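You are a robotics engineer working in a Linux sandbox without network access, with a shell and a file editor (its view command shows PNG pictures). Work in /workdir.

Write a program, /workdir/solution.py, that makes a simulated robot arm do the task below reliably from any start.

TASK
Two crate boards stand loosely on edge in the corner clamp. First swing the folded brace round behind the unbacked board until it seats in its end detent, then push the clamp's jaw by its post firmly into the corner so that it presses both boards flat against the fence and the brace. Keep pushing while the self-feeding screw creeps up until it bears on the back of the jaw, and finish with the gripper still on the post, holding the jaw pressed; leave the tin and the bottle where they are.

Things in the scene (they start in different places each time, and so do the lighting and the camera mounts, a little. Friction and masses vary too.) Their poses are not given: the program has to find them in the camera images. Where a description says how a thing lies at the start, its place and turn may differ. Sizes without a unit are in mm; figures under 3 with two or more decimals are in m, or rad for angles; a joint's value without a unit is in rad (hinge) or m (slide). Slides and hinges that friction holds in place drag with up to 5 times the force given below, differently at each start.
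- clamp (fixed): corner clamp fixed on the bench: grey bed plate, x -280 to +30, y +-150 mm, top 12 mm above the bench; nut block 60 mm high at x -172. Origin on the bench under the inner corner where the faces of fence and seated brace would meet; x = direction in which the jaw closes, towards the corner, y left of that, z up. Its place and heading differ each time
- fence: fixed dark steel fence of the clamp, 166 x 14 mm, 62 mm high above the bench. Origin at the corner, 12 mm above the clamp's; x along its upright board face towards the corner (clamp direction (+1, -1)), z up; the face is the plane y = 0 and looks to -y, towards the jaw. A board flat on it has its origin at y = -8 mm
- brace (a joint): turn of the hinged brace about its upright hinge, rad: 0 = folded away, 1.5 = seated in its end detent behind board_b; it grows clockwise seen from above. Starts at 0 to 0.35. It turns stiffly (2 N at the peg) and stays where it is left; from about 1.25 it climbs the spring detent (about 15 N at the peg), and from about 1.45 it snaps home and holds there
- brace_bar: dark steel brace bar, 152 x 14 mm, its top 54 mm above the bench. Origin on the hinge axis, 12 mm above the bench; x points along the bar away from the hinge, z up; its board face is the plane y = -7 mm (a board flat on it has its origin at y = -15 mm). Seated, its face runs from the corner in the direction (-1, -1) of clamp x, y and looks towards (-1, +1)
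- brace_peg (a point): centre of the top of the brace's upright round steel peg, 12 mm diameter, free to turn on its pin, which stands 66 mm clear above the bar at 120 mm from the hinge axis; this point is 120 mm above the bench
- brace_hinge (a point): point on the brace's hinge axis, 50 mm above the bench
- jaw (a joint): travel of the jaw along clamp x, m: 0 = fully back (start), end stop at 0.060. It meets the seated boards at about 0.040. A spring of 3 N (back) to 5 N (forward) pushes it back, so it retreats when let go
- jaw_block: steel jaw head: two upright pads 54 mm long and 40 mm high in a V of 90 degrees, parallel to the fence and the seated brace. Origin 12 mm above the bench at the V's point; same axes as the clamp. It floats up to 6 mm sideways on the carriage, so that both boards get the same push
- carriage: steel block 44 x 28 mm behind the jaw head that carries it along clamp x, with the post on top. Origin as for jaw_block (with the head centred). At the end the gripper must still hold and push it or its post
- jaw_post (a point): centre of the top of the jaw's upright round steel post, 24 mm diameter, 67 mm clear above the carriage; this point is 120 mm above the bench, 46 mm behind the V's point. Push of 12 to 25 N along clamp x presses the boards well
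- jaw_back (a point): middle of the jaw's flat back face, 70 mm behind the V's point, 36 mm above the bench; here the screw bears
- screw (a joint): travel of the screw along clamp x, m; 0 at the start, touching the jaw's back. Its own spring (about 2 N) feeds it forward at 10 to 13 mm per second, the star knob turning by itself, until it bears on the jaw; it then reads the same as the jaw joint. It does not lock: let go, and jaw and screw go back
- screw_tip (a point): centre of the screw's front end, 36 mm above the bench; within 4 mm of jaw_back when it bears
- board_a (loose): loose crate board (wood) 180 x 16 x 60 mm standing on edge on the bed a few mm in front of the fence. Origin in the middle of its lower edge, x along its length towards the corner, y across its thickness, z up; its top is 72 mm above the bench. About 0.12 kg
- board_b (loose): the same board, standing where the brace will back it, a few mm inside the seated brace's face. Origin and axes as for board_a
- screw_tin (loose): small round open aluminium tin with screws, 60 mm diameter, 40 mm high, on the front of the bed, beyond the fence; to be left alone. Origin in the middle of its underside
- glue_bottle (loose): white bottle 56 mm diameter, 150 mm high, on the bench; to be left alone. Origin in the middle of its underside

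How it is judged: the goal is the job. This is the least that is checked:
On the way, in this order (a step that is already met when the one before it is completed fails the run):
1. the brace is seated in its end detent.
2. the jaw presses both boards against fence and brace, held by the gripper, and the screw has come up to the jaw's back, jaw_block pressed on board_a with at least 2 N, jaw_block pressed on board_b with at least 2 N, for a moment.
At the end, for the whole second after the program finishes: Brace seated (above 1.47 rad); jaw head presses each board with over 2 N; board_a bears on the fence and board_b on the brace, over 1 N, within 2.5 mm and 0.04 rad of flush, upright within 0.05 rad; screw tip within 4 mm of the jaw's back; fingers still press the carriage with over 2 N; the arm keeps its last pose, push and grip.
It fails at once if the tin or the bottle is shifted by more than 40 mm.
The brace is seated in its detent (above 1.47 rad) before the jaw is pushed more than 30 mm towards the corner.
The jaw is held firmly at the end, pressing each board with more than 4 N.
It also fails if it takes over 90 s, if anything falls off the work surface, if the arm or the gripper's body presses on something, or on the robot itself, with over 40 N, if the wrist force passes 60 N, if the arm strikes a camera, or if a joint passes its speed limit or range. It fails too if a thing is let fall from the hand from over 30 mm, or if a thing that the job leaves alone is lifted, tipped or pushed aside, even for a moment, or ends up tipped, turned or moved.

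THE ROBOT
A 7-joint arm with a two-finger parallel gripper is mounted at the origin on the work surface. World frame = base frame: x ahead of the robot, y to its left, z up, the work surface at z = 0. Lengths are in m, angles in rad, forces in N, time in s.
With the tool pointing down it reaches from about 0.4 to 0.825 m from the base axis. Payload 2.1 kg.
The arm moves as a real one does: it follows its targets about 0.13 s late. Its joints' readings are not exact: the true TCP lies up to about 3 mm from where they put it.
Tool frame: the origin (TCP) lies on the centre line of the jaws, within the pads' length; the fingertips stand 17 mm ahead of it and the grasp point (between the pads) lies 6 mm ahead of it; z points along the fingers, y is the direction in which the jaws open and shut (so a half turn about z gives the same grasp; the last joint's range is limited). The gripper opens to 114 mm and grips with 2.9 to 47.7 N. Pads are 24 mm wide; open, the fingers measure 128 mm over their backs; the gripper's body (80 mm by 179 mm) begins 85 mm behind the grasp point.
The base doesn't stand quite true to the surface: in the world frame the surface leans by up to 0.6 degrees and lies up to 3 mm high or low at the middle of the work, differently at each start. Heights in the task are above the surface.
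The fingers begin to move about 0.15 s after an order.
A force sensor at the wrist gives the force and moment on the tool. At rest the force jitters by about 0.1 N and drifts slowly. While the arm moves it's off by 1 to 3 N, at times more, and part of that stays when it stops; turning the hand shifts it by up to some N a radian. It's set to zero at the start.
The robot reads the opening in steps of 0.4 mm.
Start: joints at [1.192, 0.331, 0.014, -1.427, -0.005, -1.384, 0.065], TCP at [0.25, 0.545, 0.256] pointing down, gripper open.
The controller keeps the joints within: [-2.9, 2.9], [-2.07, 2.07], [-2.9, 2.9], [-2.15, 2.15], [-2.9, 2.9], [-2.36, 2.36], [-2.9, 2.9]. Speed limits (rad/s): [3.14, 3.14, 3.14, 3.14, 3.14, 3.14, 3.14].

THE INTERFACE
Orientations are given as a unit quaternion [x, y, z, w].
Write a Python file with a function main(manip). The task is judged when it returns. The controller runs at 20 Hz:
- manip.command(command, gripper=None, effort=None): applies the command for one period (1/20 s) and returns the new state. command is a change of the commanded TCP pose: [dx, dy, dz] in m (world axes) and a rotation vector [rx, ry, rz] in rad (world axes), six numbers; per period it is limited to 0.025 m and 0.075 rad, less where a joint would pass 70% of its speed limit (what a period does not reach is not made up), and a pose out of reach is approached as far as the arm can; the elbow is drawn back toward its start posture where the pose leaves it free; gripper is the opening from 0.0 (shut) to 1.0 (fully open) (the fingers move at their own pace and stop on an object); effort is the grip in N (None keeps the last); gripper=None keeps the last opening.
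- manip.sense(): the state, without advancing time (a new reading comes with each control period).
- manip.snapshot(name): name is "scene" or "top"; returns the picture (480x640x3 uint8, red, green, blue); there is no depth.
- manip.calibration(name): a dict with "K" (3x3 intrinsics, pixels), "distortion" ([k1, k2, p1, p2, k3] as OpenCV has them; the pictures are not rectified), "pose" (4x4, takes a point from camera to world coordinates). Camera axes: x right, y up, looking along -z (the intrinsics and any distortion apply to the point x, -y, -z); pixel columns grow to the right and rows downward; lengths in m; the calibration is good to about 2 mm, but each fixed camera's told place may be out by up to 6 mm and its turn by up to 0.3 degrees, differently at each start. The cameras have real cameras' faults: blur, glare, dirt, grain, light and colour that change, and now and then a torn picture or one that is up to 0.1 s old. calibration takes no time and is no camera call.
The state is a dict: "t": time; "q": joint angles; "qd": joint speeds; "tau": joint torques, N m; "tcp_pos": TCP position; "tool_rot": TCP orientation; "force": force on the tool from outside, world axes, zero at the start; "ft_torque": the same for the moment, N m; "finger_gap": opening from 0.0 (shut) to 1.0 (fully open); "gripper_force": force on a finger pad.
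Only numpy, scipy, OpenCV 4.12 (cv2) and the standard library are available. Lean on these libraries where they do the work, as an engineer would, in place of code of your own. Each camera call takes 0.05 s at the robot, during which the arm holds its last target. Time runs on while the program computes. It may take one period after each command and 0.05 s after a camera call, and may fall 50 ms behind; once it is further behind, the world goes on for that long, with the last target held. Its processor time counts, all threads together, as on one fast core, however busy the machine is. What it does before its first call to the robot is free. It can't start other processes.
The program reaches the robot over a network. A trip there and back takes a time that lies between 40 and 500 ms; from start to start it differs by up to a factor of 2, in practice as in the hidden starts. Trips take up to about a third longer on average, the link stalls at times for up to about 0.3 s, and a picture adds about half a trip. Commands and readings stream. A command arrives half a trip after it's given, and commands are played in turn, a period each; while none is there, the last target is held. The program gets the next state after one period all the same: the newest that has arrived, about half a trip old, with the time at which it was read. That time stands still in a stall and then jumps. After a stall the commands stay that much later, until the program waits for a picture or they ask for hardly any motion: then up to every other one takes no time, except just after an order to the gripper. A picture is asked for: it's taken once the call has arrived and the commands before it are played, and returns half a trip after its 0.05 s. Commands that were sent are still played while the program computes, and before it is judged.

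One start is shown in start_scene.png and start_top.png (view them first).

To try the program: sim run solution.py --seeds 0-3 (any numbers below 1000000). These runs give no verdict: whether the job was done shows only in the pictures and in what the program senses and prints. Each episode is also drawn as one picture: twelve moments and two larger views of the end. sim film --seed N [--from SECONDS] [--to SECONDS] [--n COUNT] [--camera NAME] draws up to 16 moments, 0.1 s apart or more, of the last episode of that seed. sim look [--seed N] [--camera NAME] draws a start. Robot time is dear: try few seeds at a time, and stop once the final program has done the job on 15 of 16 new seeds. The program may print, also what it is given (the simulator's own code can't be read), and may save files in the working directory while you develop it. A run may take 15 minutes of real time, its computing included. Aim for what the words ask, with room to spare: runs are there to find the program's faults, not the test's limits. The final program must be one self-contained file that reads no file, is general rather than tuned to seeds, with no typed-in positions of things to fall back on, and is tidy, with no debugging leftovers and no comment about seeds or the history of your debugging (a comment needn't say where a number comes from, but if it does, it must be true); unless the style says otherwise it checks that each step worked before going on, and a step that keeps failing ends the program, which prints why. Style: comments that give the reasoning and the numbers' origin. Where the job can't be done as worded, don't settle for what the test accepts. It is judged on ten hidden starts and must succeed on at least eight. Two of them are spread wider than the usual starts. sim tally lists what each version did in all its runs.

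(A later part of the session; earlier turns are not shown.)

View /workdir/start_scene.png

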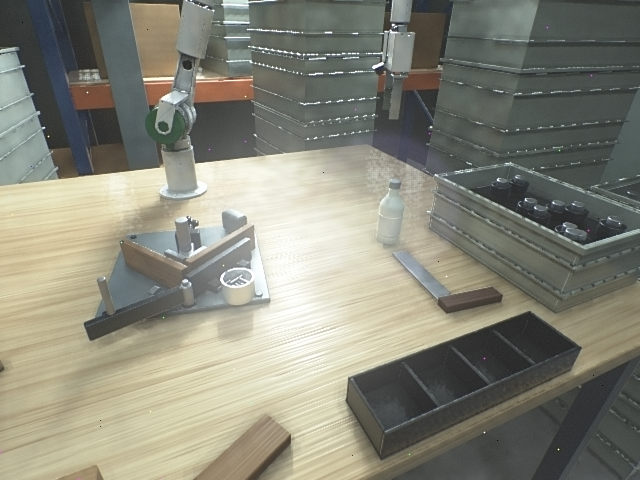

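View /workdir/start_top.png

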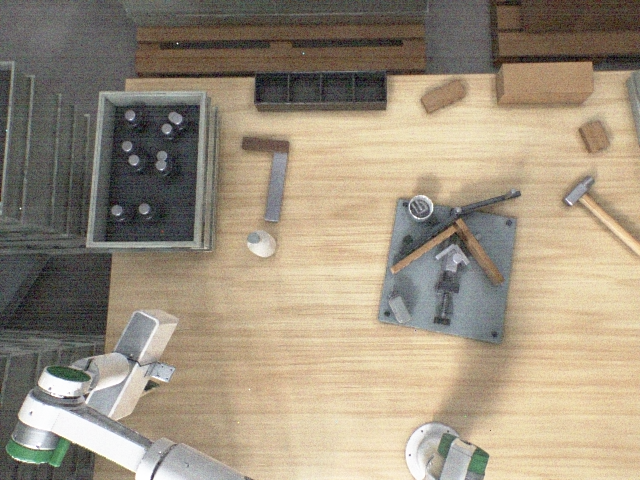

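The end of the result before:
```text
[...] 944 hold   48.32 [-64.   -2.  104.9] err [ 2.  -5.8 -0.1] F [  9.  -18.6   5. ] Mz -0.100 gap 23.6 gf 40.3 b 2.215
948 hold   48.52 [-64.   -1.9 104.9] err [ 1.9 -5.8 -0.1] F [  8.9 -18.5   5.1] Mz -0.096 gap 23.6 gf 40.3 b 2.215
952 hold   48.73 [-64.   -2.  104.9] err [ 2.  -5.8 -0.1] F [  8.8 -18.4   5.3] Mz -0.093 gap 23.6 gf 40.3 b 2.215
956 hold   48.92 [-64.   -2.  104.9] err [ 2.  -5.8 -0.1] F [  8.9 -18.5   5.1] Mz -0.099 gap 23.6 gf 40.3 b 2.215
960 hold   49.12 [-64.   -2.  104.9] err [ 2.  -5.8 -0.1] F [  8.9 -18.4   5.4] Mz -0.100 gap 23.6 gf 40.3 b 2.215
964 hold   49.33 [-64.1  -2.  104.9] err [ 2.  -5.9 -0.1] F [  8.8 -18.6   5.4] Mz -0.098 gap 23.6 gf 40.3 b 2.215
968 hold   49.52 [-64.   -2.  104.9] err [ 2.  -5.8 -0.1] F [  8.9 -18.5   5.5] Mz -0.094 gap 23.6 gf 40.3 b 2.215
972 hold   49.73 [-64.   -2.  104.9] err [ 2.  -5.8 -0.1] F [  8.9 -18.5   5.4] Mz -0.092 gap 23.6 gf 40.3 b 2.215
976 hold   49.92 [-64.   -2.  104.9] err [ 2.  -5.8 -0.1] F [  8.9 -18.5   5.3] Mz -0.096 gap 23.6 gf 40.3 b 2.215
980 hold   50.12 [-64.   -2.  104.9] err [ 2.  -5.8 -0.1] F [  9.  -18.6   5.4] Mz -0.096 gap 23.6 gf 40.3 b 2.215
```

View /workdir/pics/film_15_0.png

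```bash
cd /workdir; cp data/log.pkl data/log_exp1.pkl; cat > dev/kin.py <<'E'
import pickle,numpy as np
from scipy.spatial.transform import Rotation as R
from scipy.optimize import least_squares
np.set_printoptions(precision=3,suppress=True,linewidth=200)
L=pickle.load(open('data/log_exp1.pkl','rb'))[:-1]
Q=np.array([l[3]['q'] for l in L])[::5]; P=np.array([l[3]['tcp_pos'] for l in L])[::5]
for i in (0,22,50,80,100,125,190): print(Q[i],P[i],np.hypot(*P[i,:2]))
import itertools
res=[]
for s4,s6 in itertools.product((1,-1),repeat=2):
    r1=R.from_euler('ZY',Q[:,:2]); r2=r1*R.from_euler('ZY',Q[:,2:4]*[1,s4]); r3=r2*R.from_euler('ZY',Q[:,4:6]*[1,s6])
    r13=r1*R.from_euler('Z',Q[:,2:3])
    f=lambda p:(np.array([0,0,p[0]])+r13.apply([p[4],0,p[1]])+r2.apply([p[5],0,p[2]])+r3.apply([0,0,p[3]])-P).ravel()
    r=least_squares(f,[.3,.4,.4,.3,0,0]); print(s4,s6,r.x,np.std(r.fun))
E
python3 dev/kin.py
```

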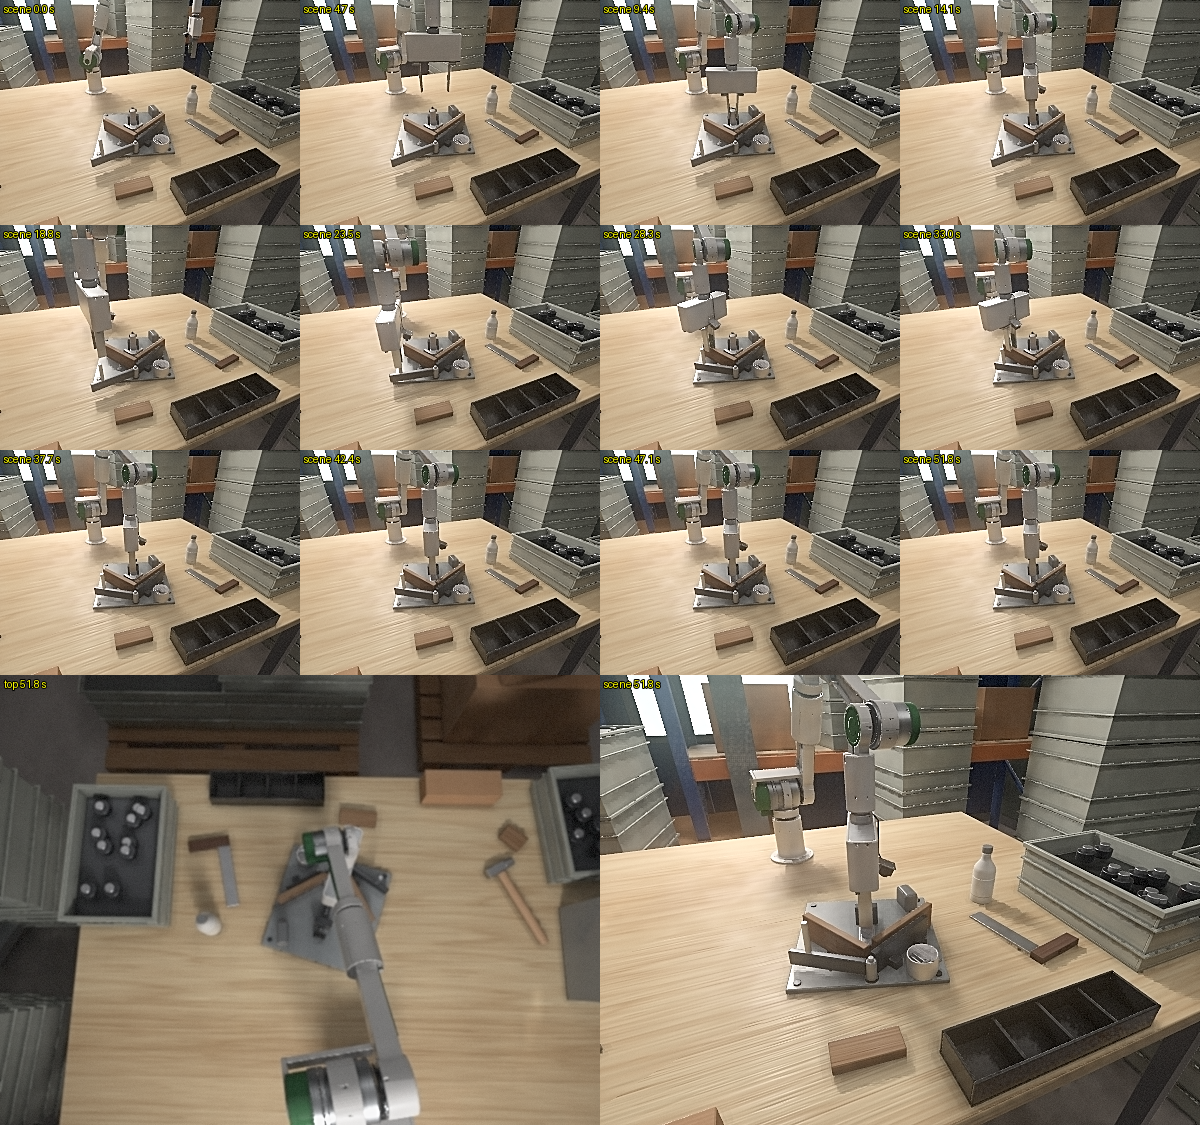

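```text
[ 1.192  0.331  0.017 -1.427 -0.    -1.38   0.066] [0.248 0.548 0.255] 0.6012000769653217
[ 0.35   0.402 -0.144 -1.699  0.061 -1.051  0.472] [0.555 0.095 0.105] 0.5634175302330447
[ 0.397  0.381 -0.213 -1.737  0.098 -1.037  2.005] [0.538 0.088 0.105] 0.5448470000746057
[-0.07   0.617  0.042 -1.343 -0.024 -1.188  1.394] [ 0.691 -0.066  0.105] 0.6942972288466774
[ 0.082  0.429 -0.086 -1.651  0.054 -1.065  2.34 ] [ 0.585 -0.024  0.105] 0.5855014356691998
[ 0.109  0.391 -0.07  -1.704  0.039 -1.047  2.669] [ 0.568 -0.004  0.105] 0.5676123371443412
[ 0.176  0.452 -0.    -1.609  0.01  -1.104  2.025] [0.595 0.071 0.105] 0.5990825000422747
1 1 [-0.067  0.508  0.435  0.144  0.949  0.058] 0.01818150333791082
1 -1 [ 0.191 -0.058  0.716 -0.313  1.149  0.543] 0.01597302147316511
-1 1 [0.1   0.513 0.333 0.253 0.098 0.458] 0.01655775614976852
-1 -1 [-0.909  0.405  0.476 -0.949  0.029  0.07 ] 0.01799794136337321
```

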